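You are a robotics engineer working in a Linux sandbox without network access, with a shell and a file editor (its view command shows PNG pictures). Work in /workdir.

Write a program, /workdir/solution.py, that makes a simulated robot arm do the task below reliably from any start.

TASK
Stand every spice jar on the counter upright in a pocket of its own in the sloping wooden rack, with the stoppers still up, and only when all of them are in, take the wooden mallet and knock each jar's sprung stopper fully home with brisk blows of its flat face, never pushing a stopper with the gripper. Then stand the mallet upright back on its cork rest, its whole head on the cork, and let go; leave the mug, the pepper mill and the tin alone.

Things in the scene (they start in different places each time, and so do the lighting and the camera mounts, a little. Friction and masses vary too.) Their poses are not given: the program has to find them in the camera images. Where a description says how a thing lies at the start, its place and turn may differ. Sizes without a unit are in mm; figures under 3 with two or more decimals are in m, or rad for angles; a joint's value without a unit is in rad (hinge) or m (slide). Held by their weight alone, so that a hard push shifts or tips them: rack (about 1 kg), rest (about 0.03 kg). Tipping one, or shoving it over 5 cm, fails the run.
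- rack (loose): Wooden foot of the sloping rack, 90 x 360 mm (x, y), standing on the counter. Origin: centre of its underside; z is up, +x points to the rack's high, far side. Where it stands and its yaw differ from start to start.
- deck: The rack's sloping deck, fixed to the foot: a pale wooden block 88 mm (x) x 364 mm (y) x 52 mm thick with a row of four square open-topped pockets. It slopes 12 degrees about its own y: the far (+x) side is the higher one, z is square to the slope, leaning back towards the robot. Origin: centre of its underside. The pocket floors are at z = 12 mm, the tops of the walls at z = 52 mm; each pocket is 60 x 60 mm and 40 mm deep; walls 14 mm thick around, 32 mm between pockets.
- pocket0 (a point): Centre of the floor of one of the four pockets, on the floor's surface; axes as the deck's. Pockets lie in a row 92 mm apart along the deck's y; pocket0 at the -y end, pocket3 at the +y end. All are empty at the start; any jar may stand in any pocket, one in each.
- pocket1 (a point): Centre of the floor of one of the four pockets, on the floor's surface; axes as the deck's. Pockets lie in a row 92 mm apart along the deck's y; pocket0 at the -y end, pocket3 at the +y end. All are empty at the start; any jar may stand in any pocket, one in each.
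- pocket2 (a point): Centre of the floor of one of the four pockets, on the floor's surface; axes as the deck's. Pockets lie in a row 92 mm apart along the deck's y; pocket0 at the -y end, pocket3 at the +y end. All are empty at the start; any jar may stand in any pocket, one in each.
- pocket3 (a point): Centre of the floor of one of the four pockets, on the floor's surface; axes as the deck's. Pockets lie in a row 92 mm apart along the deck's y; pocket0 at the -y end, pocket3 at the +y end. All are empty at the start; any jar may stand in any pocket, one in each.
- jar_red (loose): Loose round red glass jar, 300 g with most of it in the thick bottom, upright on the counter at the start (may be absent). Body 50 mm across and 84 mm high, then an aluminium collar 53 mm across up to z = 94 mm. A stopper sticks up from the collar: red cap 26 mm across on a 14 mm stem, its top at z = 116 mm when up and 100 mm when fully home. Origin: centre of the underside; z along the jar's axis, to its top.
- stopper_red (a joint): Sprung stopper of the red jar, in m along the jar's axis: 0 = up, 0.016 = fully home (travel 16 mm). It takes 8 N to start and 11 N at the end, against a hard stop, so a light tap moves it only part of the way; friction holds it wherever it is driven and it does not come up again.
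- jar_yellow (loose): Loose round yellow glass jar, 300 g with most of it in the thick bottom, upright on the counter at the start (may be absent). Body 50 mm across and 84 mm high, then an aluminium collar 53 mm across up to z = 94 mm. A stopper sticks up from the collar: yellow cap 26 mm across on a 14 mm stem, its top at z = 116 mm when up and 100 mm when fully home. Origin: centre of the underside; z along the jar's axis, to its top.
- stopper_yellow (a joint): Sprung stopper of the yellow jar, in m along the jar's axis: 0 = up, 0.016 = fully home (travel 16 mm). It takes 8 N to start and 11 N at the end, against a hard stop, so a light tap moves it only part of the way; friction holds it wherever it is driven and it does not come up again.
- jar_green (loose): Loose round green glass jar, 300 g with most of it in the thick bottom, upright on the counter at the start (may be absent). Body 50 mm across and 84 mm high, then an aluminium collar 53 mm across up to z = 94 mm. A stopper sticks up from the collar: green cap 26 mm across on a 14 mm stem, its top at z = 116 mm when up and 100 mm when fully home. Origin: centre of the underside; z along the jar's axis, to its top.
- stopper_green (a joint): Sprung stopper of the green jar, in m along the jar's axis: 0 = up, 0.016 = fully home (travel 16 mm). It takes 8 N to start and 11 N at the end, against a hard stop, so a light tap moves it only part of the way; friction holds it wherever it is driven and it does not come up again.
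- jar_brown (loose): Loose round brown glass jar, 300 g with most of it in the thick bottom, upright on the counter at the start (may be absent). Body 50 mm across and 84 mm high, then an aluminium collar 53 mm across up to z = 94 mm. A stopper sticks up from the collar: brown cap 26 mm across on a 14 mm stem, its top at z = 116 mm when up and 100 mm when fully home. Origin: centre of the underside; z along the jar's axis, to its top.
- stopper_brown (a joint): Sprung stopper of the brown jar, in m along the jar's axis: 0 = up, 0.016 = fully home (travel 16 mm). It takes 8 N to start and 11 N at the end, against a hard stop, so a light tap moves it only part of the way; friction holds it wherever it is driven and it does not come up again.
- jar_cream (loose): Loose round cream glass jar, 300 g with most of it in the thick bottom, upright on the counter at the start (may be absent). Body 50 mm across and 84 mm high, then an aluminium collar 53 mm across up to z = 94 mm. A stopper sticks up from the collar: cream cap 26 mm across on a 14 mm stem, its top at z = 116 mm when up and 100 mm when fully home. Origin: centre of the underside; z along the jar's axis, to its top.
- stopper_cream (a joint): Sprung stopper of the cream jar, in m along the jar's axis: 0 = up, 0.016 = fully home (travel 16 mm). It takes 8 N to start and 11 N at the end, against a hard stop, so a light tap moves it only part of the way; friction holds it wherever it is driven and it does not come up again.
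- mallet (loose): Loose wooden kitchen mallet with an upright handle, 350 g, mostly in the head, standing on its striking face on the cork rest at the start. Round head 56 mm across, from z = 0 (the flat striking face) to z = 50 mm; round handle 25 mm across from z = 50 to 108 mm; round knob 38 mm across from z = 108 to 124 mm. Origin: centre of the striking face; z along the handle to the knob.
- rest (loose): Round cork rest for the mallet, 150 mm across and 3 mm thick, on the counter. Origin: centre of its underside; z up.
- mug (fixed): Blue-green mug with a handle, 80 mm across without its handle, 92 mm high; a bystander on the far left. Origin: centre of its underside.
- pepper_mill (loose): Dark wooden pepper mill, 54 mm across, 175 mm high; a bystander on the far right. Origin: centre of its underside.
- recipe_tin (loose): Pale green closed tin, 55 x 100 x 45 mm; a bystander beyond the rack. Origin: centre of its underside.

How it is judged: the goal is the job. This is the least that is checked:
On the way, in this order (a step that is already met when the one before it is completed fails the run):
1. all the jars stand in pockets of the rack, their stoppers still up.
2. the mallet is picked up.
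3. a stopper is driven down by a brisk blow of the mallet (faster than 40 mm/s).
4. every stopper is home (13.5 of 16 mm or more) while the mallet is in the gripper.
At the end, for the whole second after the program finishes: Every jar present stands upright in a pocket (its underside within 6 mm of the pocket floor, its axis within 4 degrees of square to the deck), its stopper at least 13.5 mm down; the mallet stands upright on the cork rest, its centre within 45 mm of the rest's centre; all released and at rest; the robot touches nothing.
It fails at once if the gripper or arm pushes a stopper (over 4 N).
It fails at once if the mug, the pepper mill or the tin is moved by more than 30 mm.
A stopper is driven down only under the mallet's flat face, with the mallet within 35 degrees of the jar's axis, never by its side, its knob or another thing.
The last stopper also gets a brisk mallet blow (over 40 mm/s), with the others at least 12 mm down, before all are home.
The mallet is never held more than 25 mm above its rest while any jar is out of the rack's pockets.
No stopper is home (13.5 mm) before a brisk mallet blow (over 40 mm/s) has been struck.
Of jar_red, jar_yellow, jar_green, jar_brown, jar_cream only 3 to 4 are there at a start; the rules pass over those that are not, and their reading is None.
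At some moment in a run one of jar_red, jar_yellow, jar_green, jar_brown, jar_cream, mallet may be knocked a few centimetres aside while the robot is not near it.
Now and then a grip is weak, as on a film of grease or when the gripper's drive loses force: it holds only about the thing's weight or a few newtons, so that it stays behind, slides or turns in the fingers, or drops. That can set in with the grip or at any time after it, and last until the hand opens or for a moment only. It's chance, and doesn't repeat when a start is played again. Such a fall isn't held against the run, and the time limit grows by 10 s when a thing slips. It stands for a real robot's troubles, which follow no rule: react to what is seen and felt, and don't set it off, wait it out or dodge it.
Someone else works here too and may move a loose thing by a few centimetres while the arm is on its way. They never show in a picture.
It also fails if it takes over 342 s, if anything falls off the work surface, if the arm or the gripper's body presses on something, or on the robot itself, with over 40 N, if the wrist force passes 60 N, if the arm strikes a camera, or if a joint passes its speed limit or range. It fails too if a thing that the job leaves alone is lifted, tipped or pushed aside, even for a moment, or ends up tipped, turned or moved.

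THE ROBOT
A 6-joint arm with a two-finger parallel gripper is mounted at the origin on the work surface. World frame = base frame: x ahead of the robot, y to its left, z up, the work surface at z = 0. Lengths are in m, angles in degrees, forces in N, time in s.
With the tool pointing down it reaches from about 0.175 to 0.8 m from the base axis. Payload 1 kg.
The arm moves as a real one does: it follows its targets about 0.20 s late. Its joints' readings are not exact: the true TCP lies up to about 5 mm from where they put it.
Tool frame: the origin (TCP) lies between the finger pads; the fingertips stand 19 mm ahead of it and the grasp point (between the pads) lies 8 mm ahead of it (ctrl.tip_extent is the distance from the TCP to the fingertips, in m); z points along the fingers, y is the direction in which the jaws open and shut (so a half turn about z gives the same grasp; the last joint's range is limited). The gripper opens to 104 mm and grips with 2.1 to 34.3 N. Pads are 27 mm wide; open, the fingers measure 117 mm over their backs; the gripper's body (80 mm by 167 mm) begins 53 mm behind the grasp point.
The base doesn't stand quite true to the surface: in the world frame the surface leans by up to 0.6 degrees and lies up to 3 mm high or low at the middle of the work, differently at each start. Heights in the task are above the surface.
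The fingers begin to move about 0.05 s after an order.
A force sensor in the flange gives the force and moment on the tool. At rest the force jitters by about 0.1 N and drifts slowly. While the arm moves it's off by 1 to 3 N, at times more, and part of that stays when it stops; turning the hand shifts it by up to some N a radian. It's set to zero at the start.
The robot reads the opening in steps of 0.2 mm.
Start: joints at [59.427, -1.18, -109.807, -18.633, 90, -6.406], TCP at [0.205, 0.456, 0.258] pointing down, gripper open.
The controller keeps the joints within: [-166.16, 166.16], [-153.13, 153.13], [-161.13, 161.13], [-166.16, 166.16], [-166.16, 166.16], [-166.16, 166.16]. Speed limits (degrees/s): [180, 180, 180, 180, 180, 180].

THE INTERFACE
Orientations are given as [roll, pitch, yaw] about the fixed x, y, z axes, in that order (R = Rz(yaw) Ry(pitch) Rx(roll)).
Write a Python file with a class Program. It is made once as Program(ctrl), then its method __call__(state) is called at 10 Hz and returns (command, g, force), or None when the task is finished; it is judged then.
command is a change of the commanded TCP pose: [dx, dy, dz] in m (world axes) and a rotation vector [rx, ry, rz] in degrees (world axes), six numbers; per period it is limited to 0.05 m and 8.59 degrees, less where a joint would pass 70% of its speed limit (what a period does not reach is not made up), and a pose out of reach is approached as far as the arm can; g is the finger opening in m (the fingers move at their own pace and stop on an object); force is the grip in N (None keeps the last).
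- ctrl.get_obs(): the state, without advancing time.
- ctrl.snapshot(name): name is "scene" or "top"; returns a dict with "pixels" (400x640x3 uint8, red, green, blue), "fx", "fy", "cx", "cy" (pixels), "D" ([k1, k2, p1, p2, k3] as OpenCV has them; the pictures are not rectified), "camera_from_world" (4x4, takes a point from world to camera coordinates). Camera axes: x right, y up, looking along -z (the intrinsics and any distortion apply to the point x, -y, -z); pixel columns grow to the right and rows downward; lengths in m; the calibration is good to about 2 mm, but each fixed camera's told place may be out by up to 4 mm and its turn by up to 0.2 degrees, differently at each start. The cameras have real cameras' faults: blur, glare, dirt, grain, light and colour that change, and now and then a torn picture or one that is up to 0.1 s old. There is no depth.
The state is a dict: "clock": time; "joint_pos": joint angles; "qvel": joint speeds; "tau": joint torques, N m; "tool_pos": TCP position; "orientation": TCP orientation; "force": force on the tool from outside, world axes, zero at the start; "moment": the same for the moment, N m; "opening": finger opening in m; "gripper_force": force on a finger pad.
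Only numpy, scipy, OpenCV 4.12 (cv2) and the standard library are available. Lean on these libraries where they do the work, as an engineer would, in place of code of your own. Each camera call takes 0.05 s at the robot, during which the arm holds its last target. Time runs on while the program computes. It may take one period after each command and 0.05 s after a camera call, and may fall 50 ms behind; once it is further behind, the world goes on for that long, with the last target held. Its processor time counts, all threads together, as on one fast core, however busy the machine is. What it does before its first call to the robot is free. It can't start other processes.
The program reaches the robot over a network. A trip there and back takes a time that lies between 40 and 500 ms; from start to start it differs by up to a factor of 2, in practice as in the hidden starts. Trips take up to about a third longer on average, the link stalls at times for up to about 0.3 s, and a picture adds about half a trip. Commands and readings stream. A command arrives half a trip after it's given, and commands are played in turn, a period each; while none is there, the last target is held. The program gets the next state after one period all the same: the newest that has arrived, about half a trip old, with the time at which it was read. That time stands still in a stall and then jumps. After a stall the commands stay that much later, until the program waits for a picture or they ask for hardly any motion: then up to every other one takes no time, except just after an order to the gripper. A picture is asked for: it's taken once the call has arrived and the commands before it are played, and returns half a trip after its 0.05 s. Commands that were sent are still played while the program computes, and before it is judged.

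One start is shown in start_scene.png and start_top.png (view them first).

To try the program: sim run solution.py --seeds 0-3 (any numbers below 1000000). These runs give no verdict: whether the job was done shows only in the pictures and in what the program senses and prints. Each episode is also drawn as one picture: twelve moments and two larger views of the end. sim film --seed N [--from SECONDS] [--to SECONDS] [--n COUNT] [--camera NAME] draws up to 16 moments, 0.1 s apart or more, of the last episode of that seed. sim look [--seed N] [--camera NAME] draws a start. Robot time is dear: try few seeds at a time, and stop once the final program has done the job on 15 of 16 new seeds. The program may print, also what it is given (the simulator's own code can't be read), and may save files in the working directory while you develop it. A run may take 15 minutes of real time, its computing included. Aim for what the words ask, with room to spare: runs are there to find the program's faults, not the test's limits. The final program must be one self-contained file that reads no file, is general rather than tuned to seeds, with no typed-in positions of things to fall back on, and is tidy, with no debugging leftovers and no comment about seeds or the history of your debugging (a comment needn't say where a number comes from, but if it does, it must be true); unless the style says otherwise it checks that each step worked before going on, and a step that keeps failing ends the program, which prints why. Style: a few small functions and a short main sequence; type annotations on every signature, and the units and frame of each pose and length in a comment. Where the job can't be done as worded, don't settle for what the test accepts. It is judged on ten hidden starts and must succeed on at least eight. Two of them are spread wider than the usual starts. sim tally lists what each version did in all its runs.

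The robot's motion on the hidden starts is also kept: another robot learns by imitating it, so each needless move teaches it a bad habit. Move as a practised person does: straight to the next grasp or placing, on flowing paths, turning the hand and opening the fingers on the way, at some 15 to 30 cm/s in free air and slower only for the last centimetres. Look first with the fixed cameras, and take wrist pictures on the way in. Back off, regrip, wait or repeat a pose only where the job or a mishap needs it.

View /workdir/start_scene.png

View /workdir/start_top.png

```bash
cd /workdir; ls -la; sim --help; sim run --help; sim look --help; sim film --help; nproc; python3 -V; python3 -c "import scipy,numpy;print(scipy.__version__,numpy.__version__)"
```

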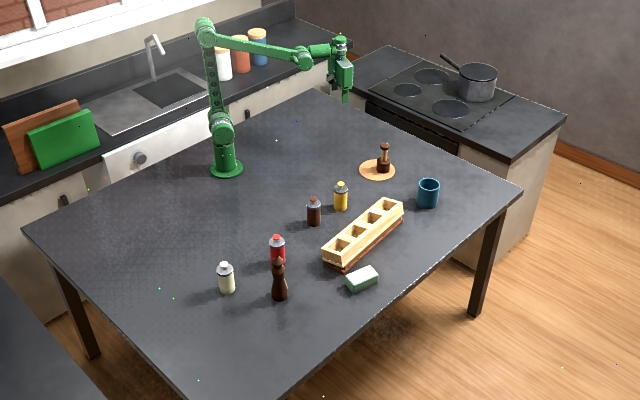

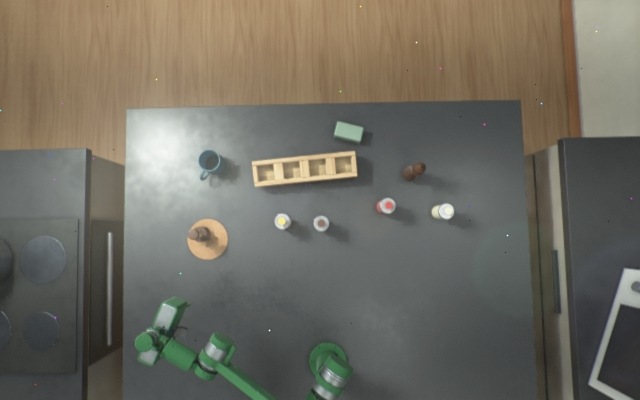

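```text
total 616
drwxr-xr-x  3 agent agent   4096 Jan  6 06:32 .
drwxr-xr-x 23 root  root    4096 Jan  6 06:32 ..
drwxr-xr-x  2 agent agent   4096 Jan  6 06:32 pics
-rw-r--r--  1 agent agent 351140 Jan  1  1970 start_scene.png
-rw-r--r--  1 agent agent 265067 Jan  1  1970 start_top.png
usage: sim [-h] {run,look,film,tally} ...

positional arguments:
  {run,look,film,tally}

options:
  -h, --help            show this help message and exit
usage: sim run [-h] [--seeds SEEDS] [--film] program

positional arguments:
  program

options:
  -h, --help     show this help message and exit
  --seeds SEEDS
  --film
usage: sim look [-h] [--seed SEED] [--camera CAMERA]

options:
  -h, --help       show this help message and exit
  --seed SEED
  --camera CAMERA
usage: sim film [-h] [--seed SEED] [--from START] [--to STOP] [--n N]
                [--camera CAMERA]

options:
  -h, --help       show this help message and exit
  --seed SEED
  --from START
  --to STOP
  --n N
  --camera CAMERA
4
Python 3.13.15
1.16.1 2.3.5
```

```bash
cd /workdir; for s in 1 2 3; do sim look --seed $s; done; sim look --seed 1 --camera top; ls pics; sim tally
cat > cap.py <<'E'
import numpy as np, pickle, time, os
class Program:
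    def __init__(s, ctrl):
        s.c=ctrl
        print([a for a in dir(ctrl) if not a.startswith('_')], ctrl.tip_extent)
    def __call__(s, st):
        d={'st':st,'top':[],'scene':[]}
        for i in range(3):
            for n in ('top','scene'):
                d[n].append(s.c.snapshot(n))
                print(s.c.get_obs()['clock'],end=' ')
        os.makedirs('/workdir/data',exist_ok=True)
        f='/workdir/data/c%d.pkl'%int(time.time()*1000)
        pickle.dump(d,open(f,'wb')); print(f)
        print(st)
        for n in ('top','scene'): print({k:v for k,v in d[n][0].items() if k!='pixels'})
        return None
E
time sim run cap.py --seeds 0-1
```

```text
picture: /workdir/pics/look_1.png
picture: /workdir/pics/look_2.png
picture: /workdir/pics/look_3.png
picture: /workdir/pics/look_4.png
look_1.png
look_2.png
look_3.png
look_4.png
no runs yet
seed 0: ran (2.35 s)
  peaks (forces smoothed over 0.04 s; joint_speed as a share of its limit): {'wrist_N': 0.01, 'joint_speed': 0.0}
  printed:
    ['PlanningError', 'get_obs', 'snapshot', 'tip_extent'] 0.019
    0.1333 0.2667 0.475 0.6417 0.8333 1.0083 /workdir/data/c1799217190430.pkl
    {'clock': 0.0, 'joint_pos': array([  59.54672933,   -1.09833142, -109.8101862 ,  -18.33883203,
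             90.09174626,   -6.40763214]), 'qvel': array([ 0.06461036, -0.03368158, -0.05683169, -0.05335962, -0.07225755,
           -0.00835532]), 'tau': array([ 5.32707578e-03, -8.43203767e+00,  1.01527971e+01, -1.88313802e+00,
           -9.63342756e-03,  1.15393060e-02]), 'tool_pos': array([0.20305169, 0.45598302, 0.25598646]), 'orientation': array([-179.86719657,    0.36045348,   65.95448055]), 'force': array([0., 0., 0.]), 'moment': array([-7.03074123e-05, -9.89247752e-04,  5.98406253e-04]), 'gripper_force': 0.0, 'opening': 0.103819}
    {'fx': 393.66, 'fy': 392.64, 'cx': 311.07, 'cy': 201.75, 'D': array([-0.05142,  0.05377, -0.00019,  0.00067, -0.01749]), 'camera_from_world': array([[-0.00593357, -0.9999752 , -0.00379497,  0.02025805],
           [ 0.99764736, -0.00617887,  0.06827573, -0.56646228],
           [-0.06829748, -0.00338093,  0.99765927, -1.38030393],
           [ 0.        ,  0.        ,  0.        ,  1.        ]])}
    {'fx': 600.9, 'fy': 600.9, 'cx': 331.6, 'cy': 211.7, 'D': array([0.0297, 0.    , 0.    , 0.    , 0.    ]), 'camera_from_world': array([[ 0.71998941,  0.69396398,  0.00540802, -0.42005024],
           [-0.4539995 ,  0.46510319,  0.75997597,  0.17168415],
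           [ 0.52488066, -0.54962989,  0.64992867, -2.49886643],
           [ 0.        ,  0.        ,  0.        ,  1.        ]])}
seed 1: ran (2.28 s)
  peaks (forces smoothed over 0.04 s; joint_speed as a share of its limit): {'wrist_N': 0.01, 'joint_speed': 0.0}
  printed:
    ['PlanningError', 'get_obs', 'snapshot', 'tip_extent'] 0.019
    0.125 0.2917 0.4583 0.6333 0.7917 0.95 /workdir/data/c1799217189841.pkl
    {'clock': 0.0, 'joint_pos': array([  59.54839641,   -1.1783175 , -109.81044556,  -18.33894936,
             90.09564494,   -6.40717202]), 'qvel': array([-0.01491982,  0.00129459, -0.08517074, -0.03579153,  0.0963163 ,
            0.09066805]), 'tau': array([-5.60867240e-02, -1.04279986e+01,  1.02007537e+01, -1.88079709e+00,
            1.02942464e-02,  2.68745245e-02]), 'tool_pos': array([0.20299275, 0.45593633, 0.25667689]), 'orientation': array([-179.87223547,    0.28067415,   65.95563667]), 'force': array([0., 0., 0.]), 'moment': array([0.01146594, 0.00764352, 0.00432049]), 'gripper_force': 0.0, 'opening': 0.103819}
    {'fx': 393.66, 'fy': 392.64, 'cx': 311.07, 'cy': 201.75, 'D': array([-0.05142,  0.05377, -0.00019,  0.00067, -0.01749]), 'camera_from_world': array([[-2.02276595e-02, -9.99795040e-01, -8.48524284e-04,
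             4.12473983e-02],
           [ 9.97454638e-01, -2.02383357e-02,  6.83714408e-02,
            -5.64004563e-01],
           [-6.83746001e-02,  5.36629744e-04,  9.97659574e-01,
            -1.40117925e+00],
           [ 0.00000000e+00,  0.00000000e+00,  0.00000000e+00,
             1.00000000e+00]])}
    {'fx': 600.9, 'fy': 600.9, 'cx': 331.6, 'cy': 211.7, 'D': array([0.0297, 0.    , 0.    , 0.    , 0.    ]), 'camera_from_world': array([[ 7.25064757e-01,  6.88680512e-01,  5.01022480e-04,
            -4.28527769e-01],
           [-4.38053477e-01,  4.60635028e-01,  7.71961477e-01,
             1.65396935e-01],
           [ 5.31404037e-01, -5.59941535e-01,  6.35669117e-01,
            -2.48881010e+00],
           [ 0.00000000e+00,  0.00000000e+00,  0.00000000e+00,
             1.00000000e+00]])}
2 run

real	0m3.486s
user	0m0.023s
sys	0m0.000s
```

```bash
cd /workdir; rm data/*; sim run cap.py --seeds 0-19 > cap.log; python3 - <<'E'
import re,os
t=open('cap.log').read()
for s,f in re.findall(r'seed (\d+):.*?(/workdir/data/c\d+.pkl)',t,re.S): os.rename(f,f'data/s{s}.pkl')
import pickle,cv2,numpy as np
for cam,box in (('top',(120,90,540,320)),('scene',(130,110,550,340))):
  for k in range(2):
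    ims=[]
    for s in range(k*10,k*10+10):
        d=pickle.load(open(f'data/s{s}.pkl','rb'))
        im=d[cam][0]['pixels'][box[1]:box[3],box[0]:box[2],::-1].copy()
        cv2.putText(im,str(s),(5,20),0,.7,(0,255,255),2)
        ims.append(cv2.resize(im,None,fx=1.5,fy=1.5,interpolation=cv2.INTER_CUBIC))
    ims+=[ims[0]*0]*2
    cv2.imwrite(f'pics/{cam}{k}.png',np.vstack([np.hstack(ims[i:i+3]) for i in range(0,12,3)]))
E
grep -A4 '^seed' cap.log | grep pkl
```

View /workdir/pics/top0.png

View /workdir/pics/scene0.png

View /workdir/pics/top1.png

View /workdir/pics/scene1.png

```text
    0.1333 0.2667 0.475 0.6417 0.8333 1.0083 /workdir/data/c1799217206985.pkl
    0.125 0.2917 0.4583 0.6333 0.7917 0.95 /workdir/data/c1799217206847.pkl
    0.1083 0.2417 0.375 0.5083 0.6417 0.775 /workdir/data/c1799217208878.pkl
    0.125 0.2833 0.45 0.6 0.775 0.925 /workdir/data/c1799217208747.pkl
    0.1333 0.2833 0.4417 0.6 0.7583 0.925 /workdir/data/c1799217211140.pkl
    0.1333 0.2833 0.45 0.6083 0.7667 0.9417 /workdir/data/c1799217211235.pkl
    0.1417 0.325 0.5083 0.6917 0.8833 1.2333 /workdir/data/c1799217212918.pkl
    0.1 0.2583 0.3917 0.5417 0.6833 0.8167 /workdir/data/c1799217213111.pkl
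    0.1333 0.2667 0.425 0.575 0.7167 0.85 /workdir/data/c1799217215066.pkl
    0.1 0.2333 0.3667 0.5 0.625 0.725 /workdir/data/c1799217215497.pkl
    0.1083 0.25 0.4083 0.5667 0.7083 0.8583 /workdir/data/c1799217216846.pkl
    0.1417 0.2833 0.4667 0.6333 0.8 0.9583 /workdir/data/c1799217217395.pkl
    0.1333 0.3083 0.4833 0.6583 0.8333 1.0167 /workdir/data/c1799217219592.pkl
    0.1083 0.25 0.4083 0.5417 0.7 0.85 /workdir/data/c1799217219664.pkl
    0.1333 0.3167 0.4917 0.6667 0.8333 1.0083 /workdir/data/c1799217220891.pkl
    0.1333 0.2917 0.45 0.6167 0.7917 0.95 /workdir/data/c1799217221830.pkl
    0.1417 0.325 0.4833 0.6583 0.8333 1.05 /workdir/data/c1799217223955.pkl
    0.1083 0.2417 0.3667 0.5083 0.6417 0.775 /workdir/data/c1799217224236.pkl
    0.125 0.2667 0.425 0.575 0.725 0.875 /workdir/data/c1799217224796.pkl
    0.2583 0.45 0.625 0.8 0.9917 1.1667 /workdir/data/c1799217225897.pkl
```

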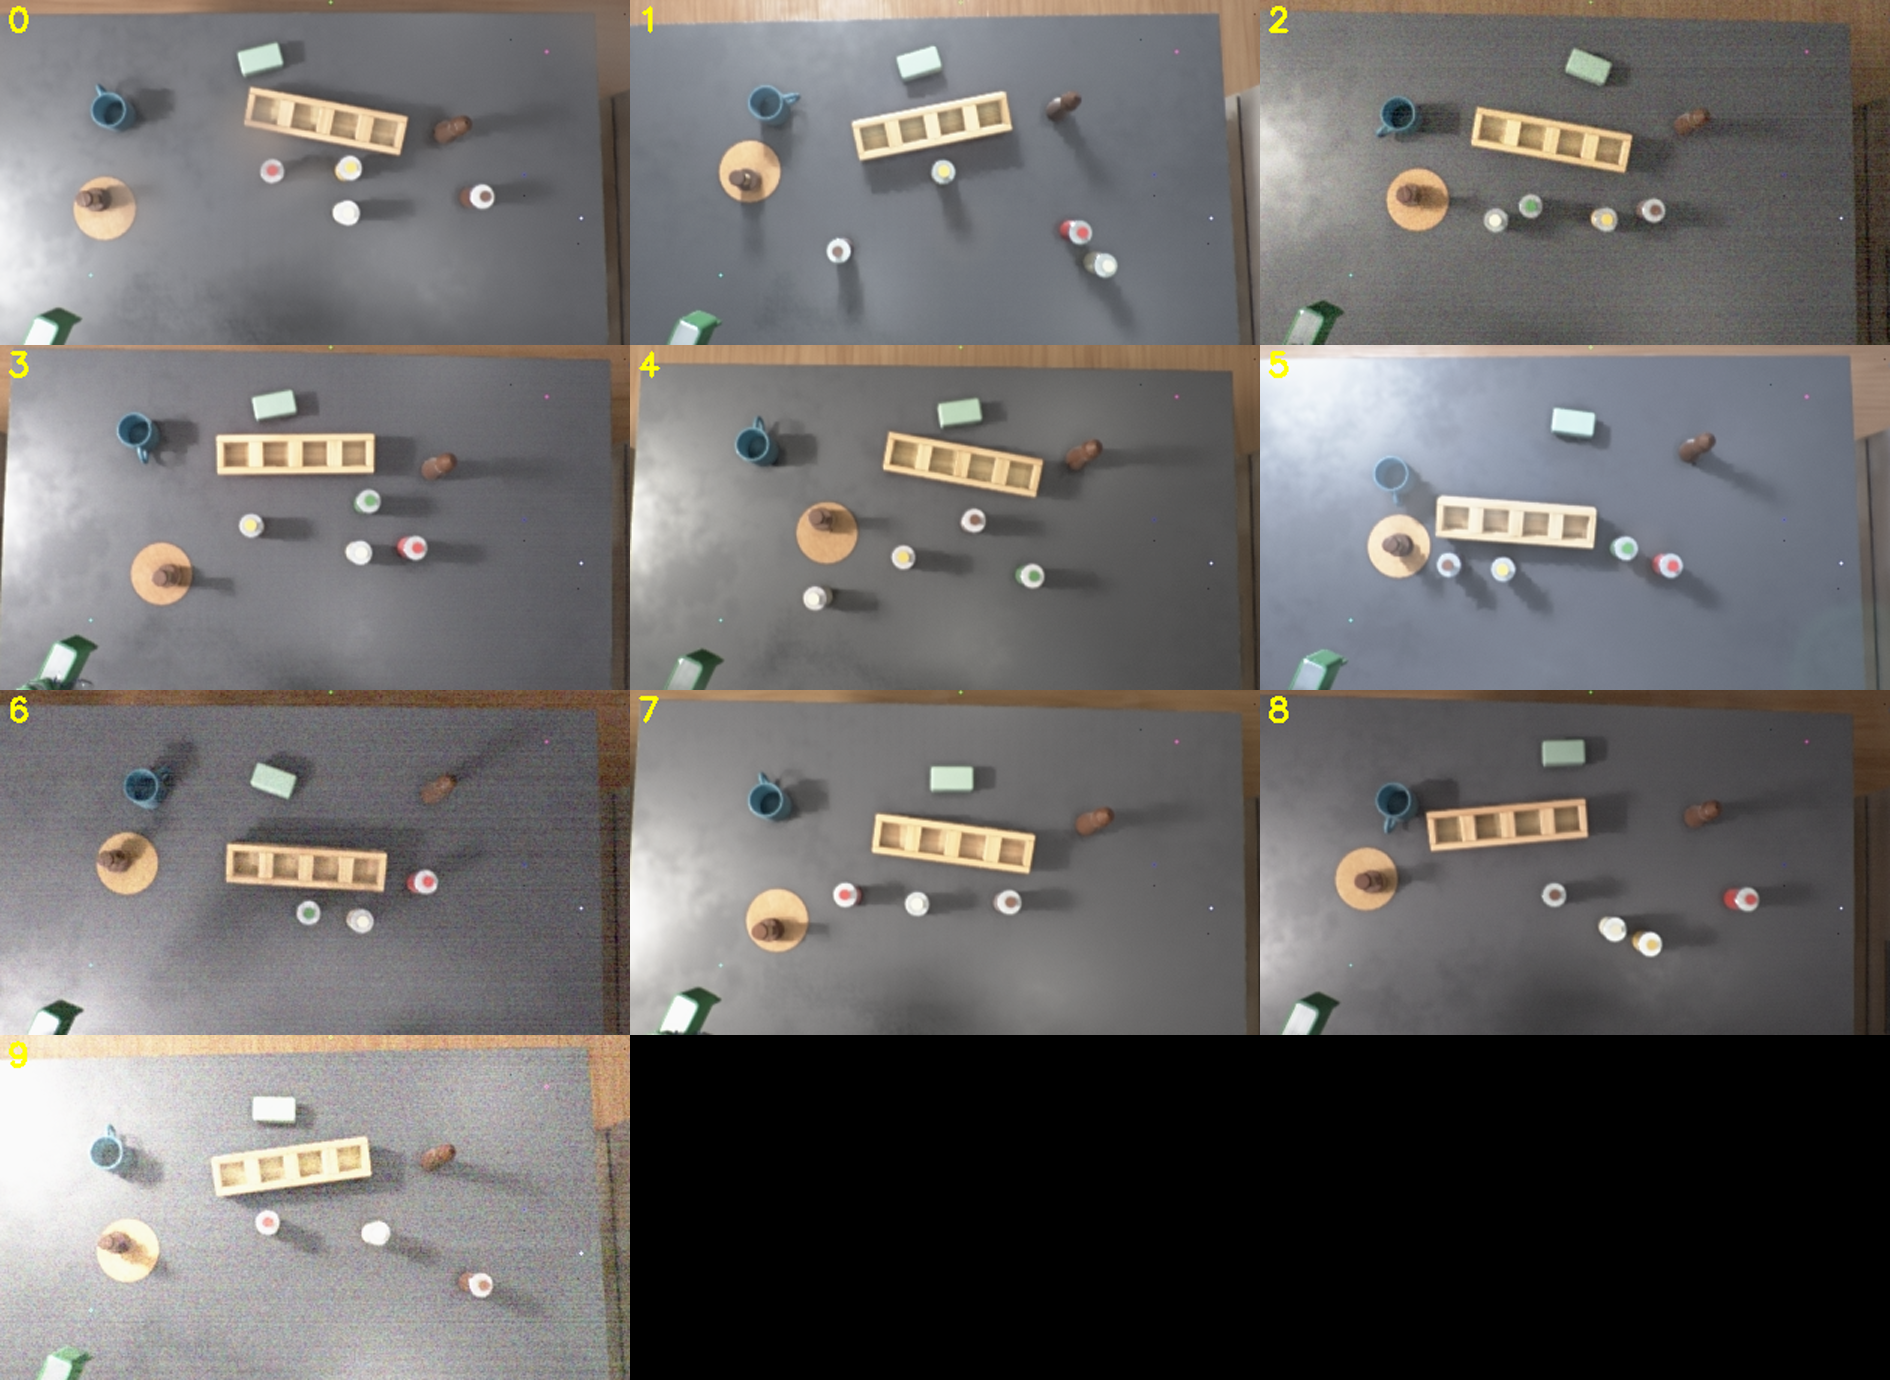

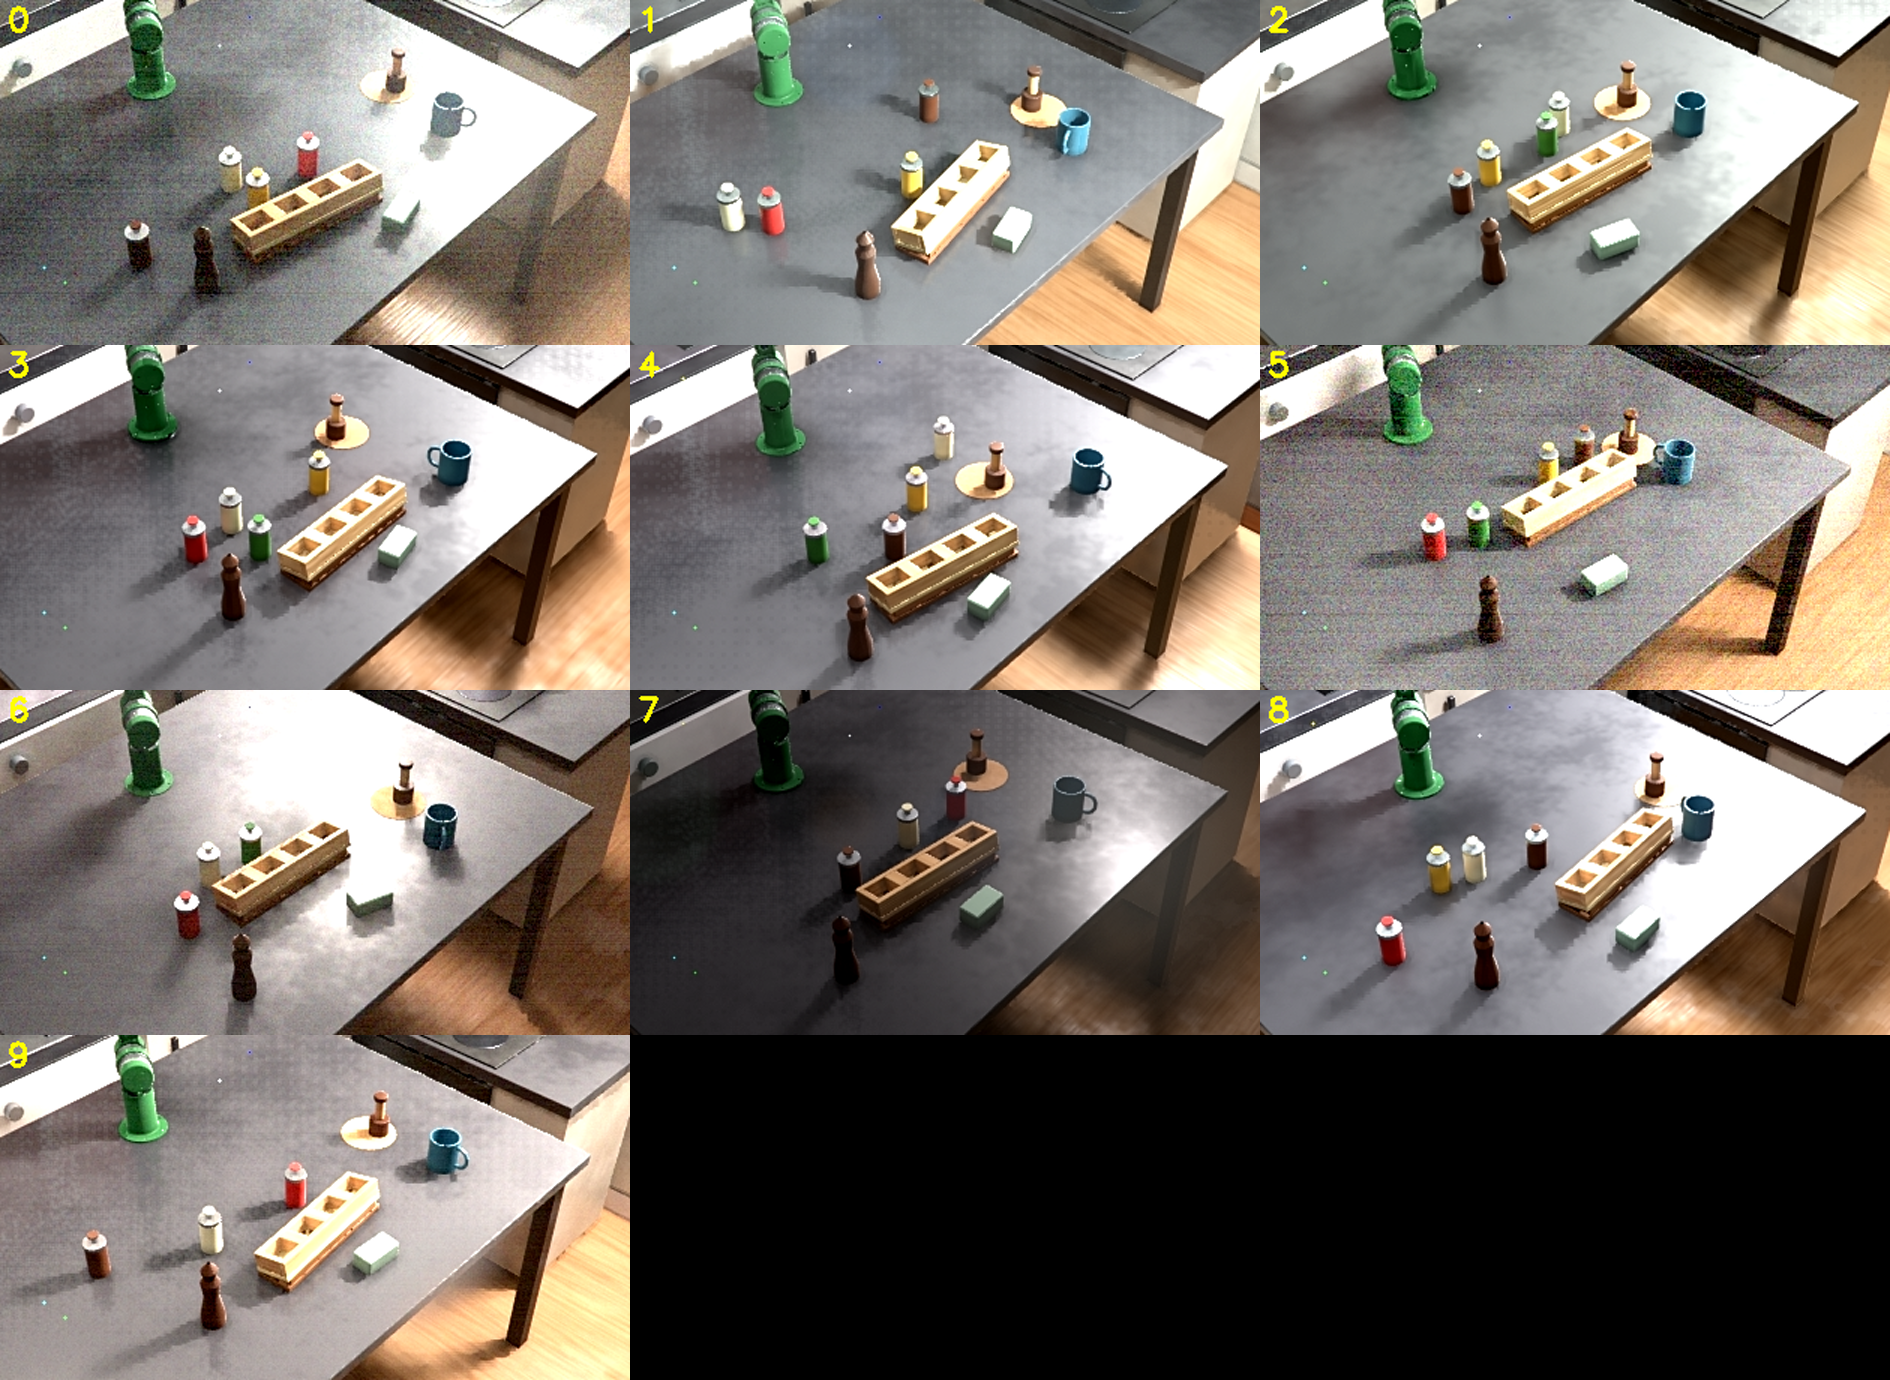

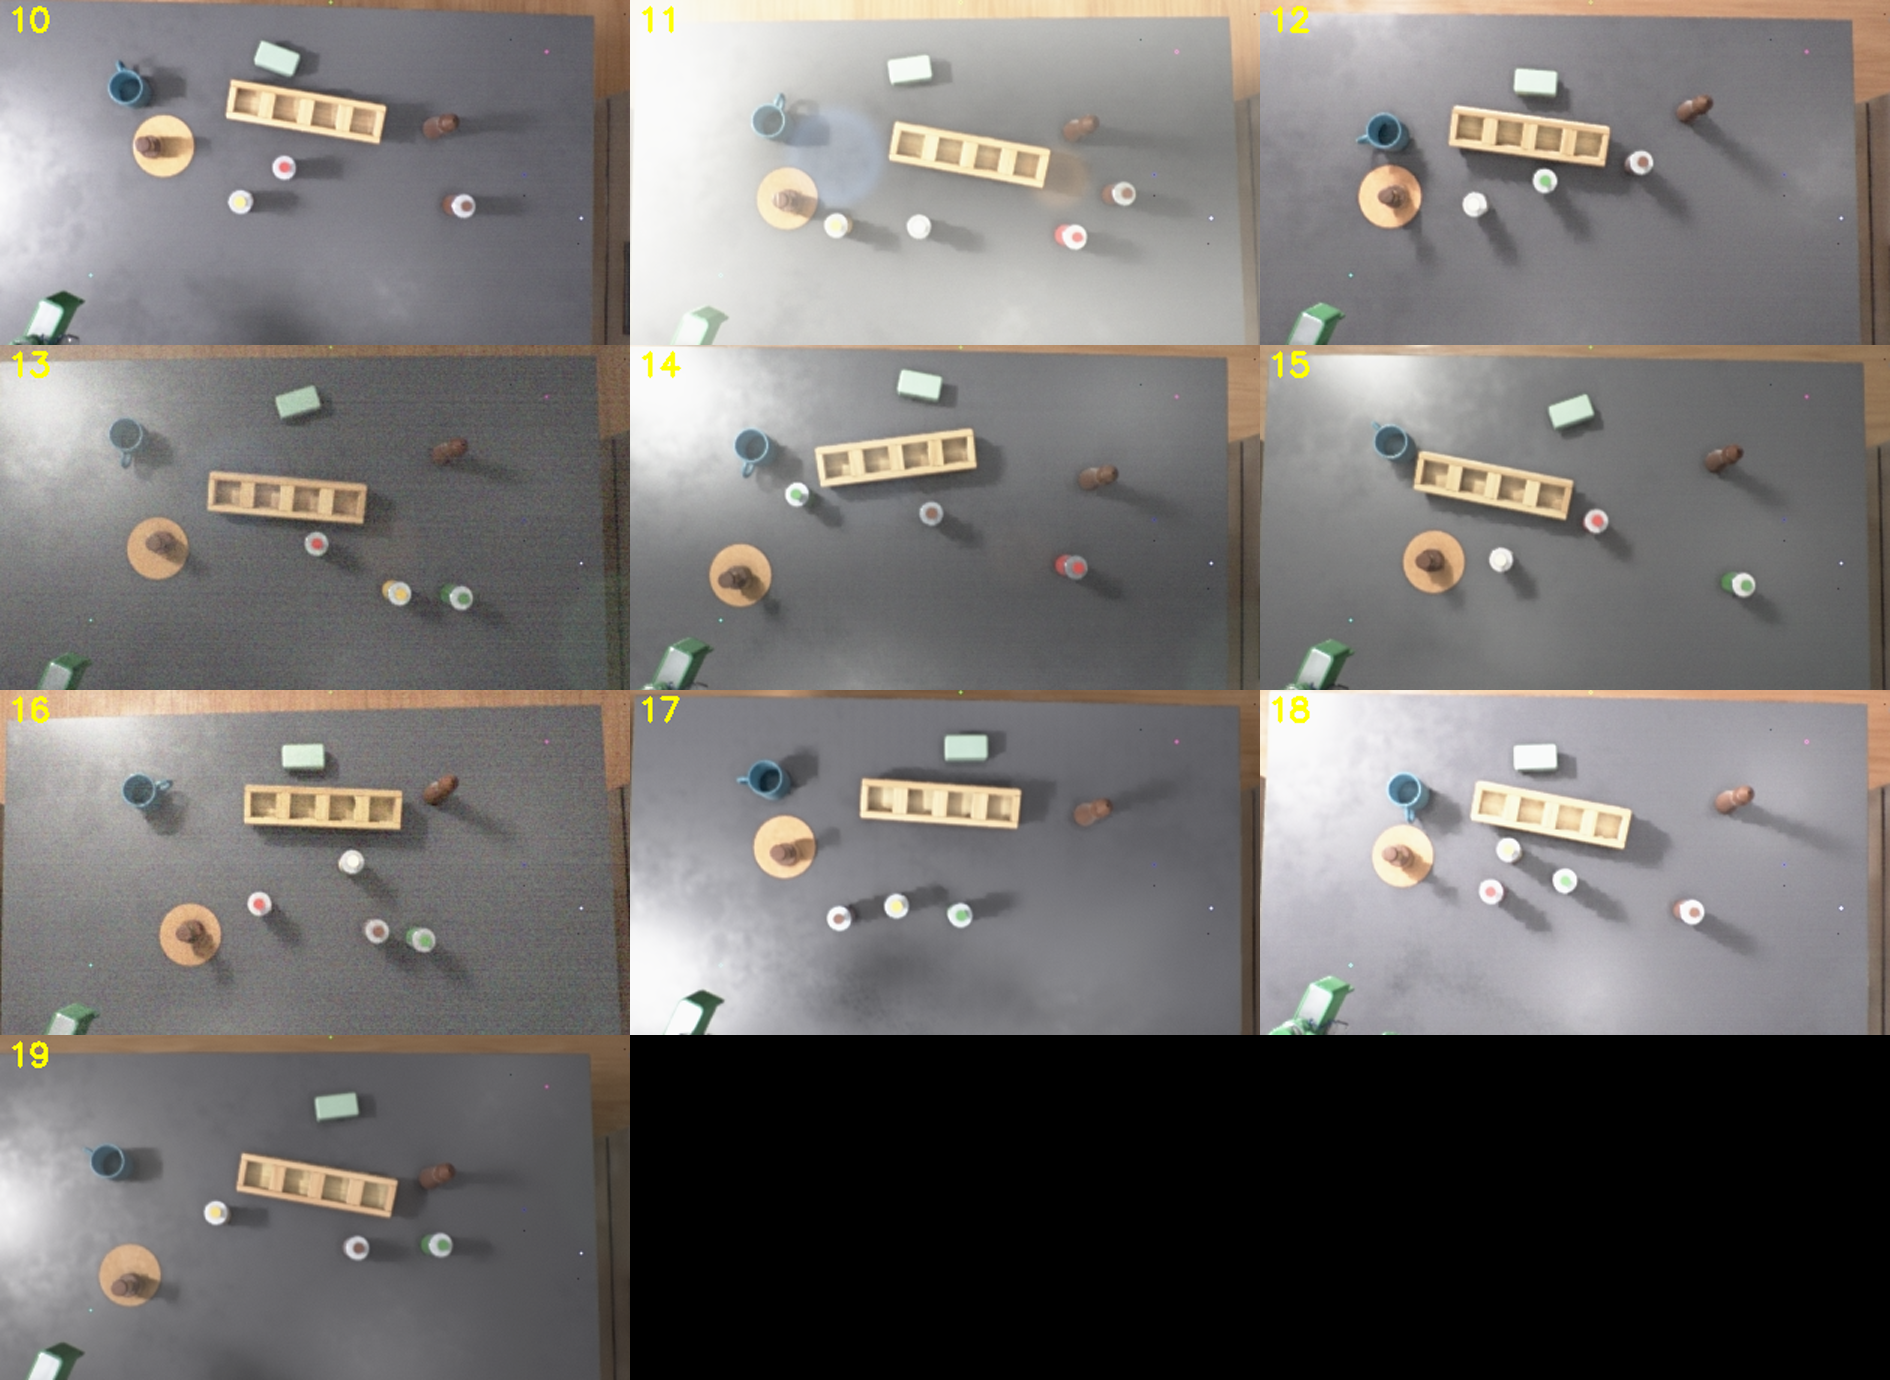

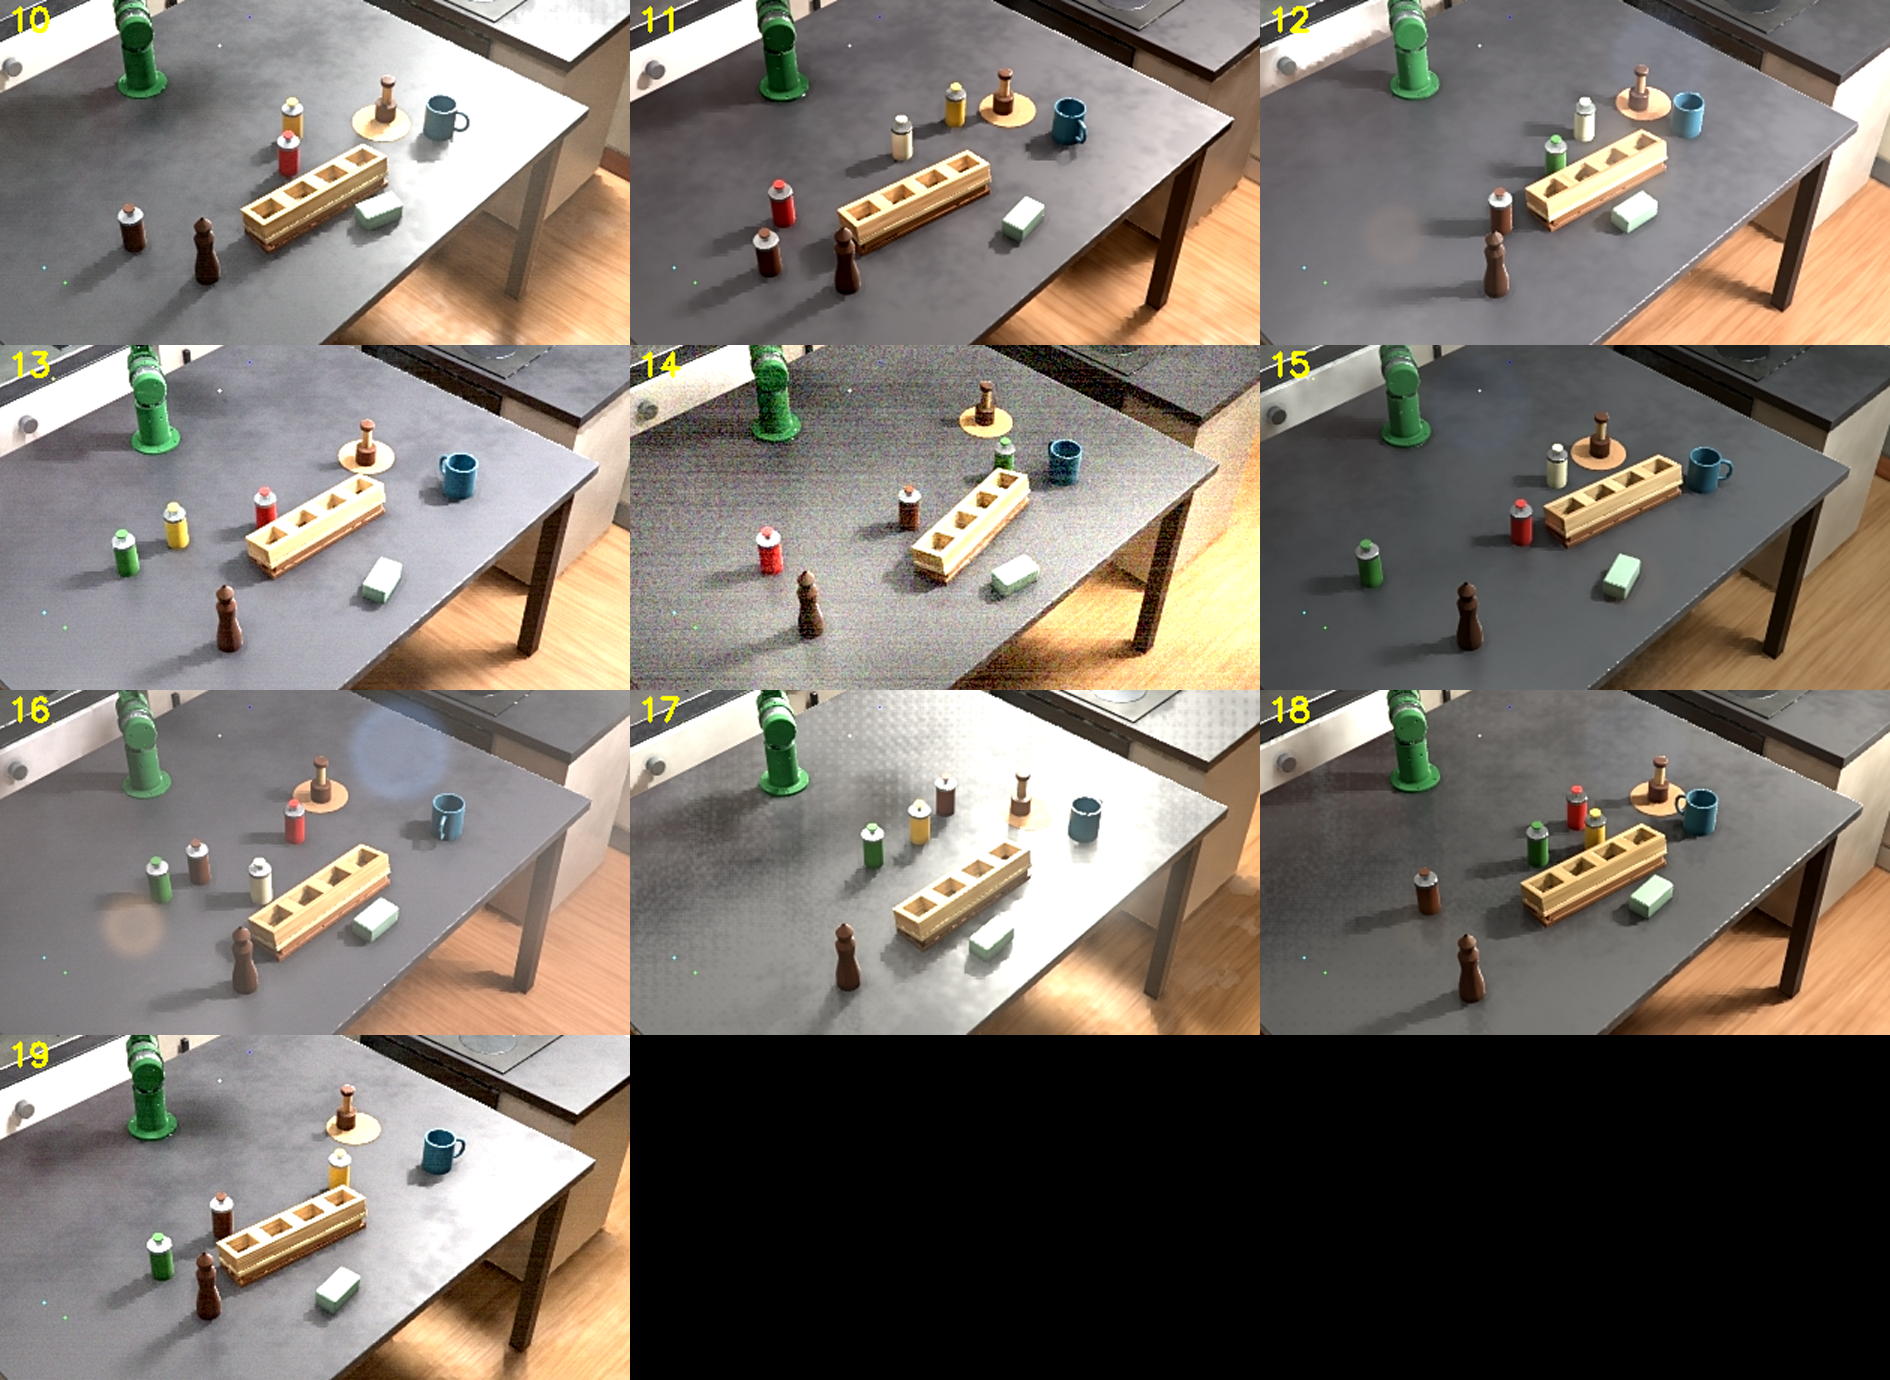

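```bash
cd /workdir; python3 - <<'E'
import pickle,cv2,numpy as np
d=pickle.load(open('data/s4.pkl','rb'))
a=np.mean([x['pixels'] for x in d['top']],0).astype('u1')[125:275,220:440,::-1]
b=np.mean([x['pixels'] for x in d['scene']],0).astype('u1')[150:320,230:450,::-1]
cv2.imwrite('pics/z.png',cv2.resize(np.vstack([a,b]),None,fx=6,fy=6,interpolation=cv2.INTER_CUBIC))
for s in range(6):
  d=pickle.load(open(f'data/s{s}.pkl','rb'))
  print([np.linalg.inv(d[c][0]['camera_from_world'])[:3,3].round(3) for c in('top','scene')], [[x['pixels'][150:300,200:450].mean((0,1)).round(1) for x in d[c]] for c in ('top',)])
E
```

View /workdir/pics/z.png

```text
[array([0.471, 0.012, 1.416]), array([ 1.692, -1.162,  1.496])] [[array([130.5, 128. , 128.1]), array([130.5, 128. , 128.1]), array([130.5, 128. , 128.1])]]
[array([0.468, 0.031, 1.436]), array([ 1.706, -1.175,  1.455])] [[array([125.3, 126.8, 129. ]), array([125.3, 126.8, 129. ]), array([125.3, 126.8, 129. ])]]
[array([0.463, 0.038, 1.438]), array([ 1.709, -1.159,  1.481])] [[array([112.8, 108.1, 101.4]), array([111.7, 107. , 100.2]), array([110.4, 105.5,  99. ])]]
[array([0.464, 0.027, 1.437]), array([ 1.695, -1.169,  1.494])] [[array([131.7, 127.4, 127. ]), array([131.9, 127.6, 127.2]), array([131.9, 127.6, 127.1])]]
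[array([0.465, 0.02 , 1.444]), array([ 1.717, -1.136,  1.485])] [[array([117.7, 113.1, 107.1]), array([116.6, 112. , 106.2]), array([115.5, 110.9, 105. ])]]
[array([0.465, 0.03 , 1.426]), array([ 1.697, -1.18 ,  1.475])] [[array([133.3, 137.3, 146.6]), array([133.3, 137.3, 146.6]), array([133.3, 137.3, 146.6])]]
```

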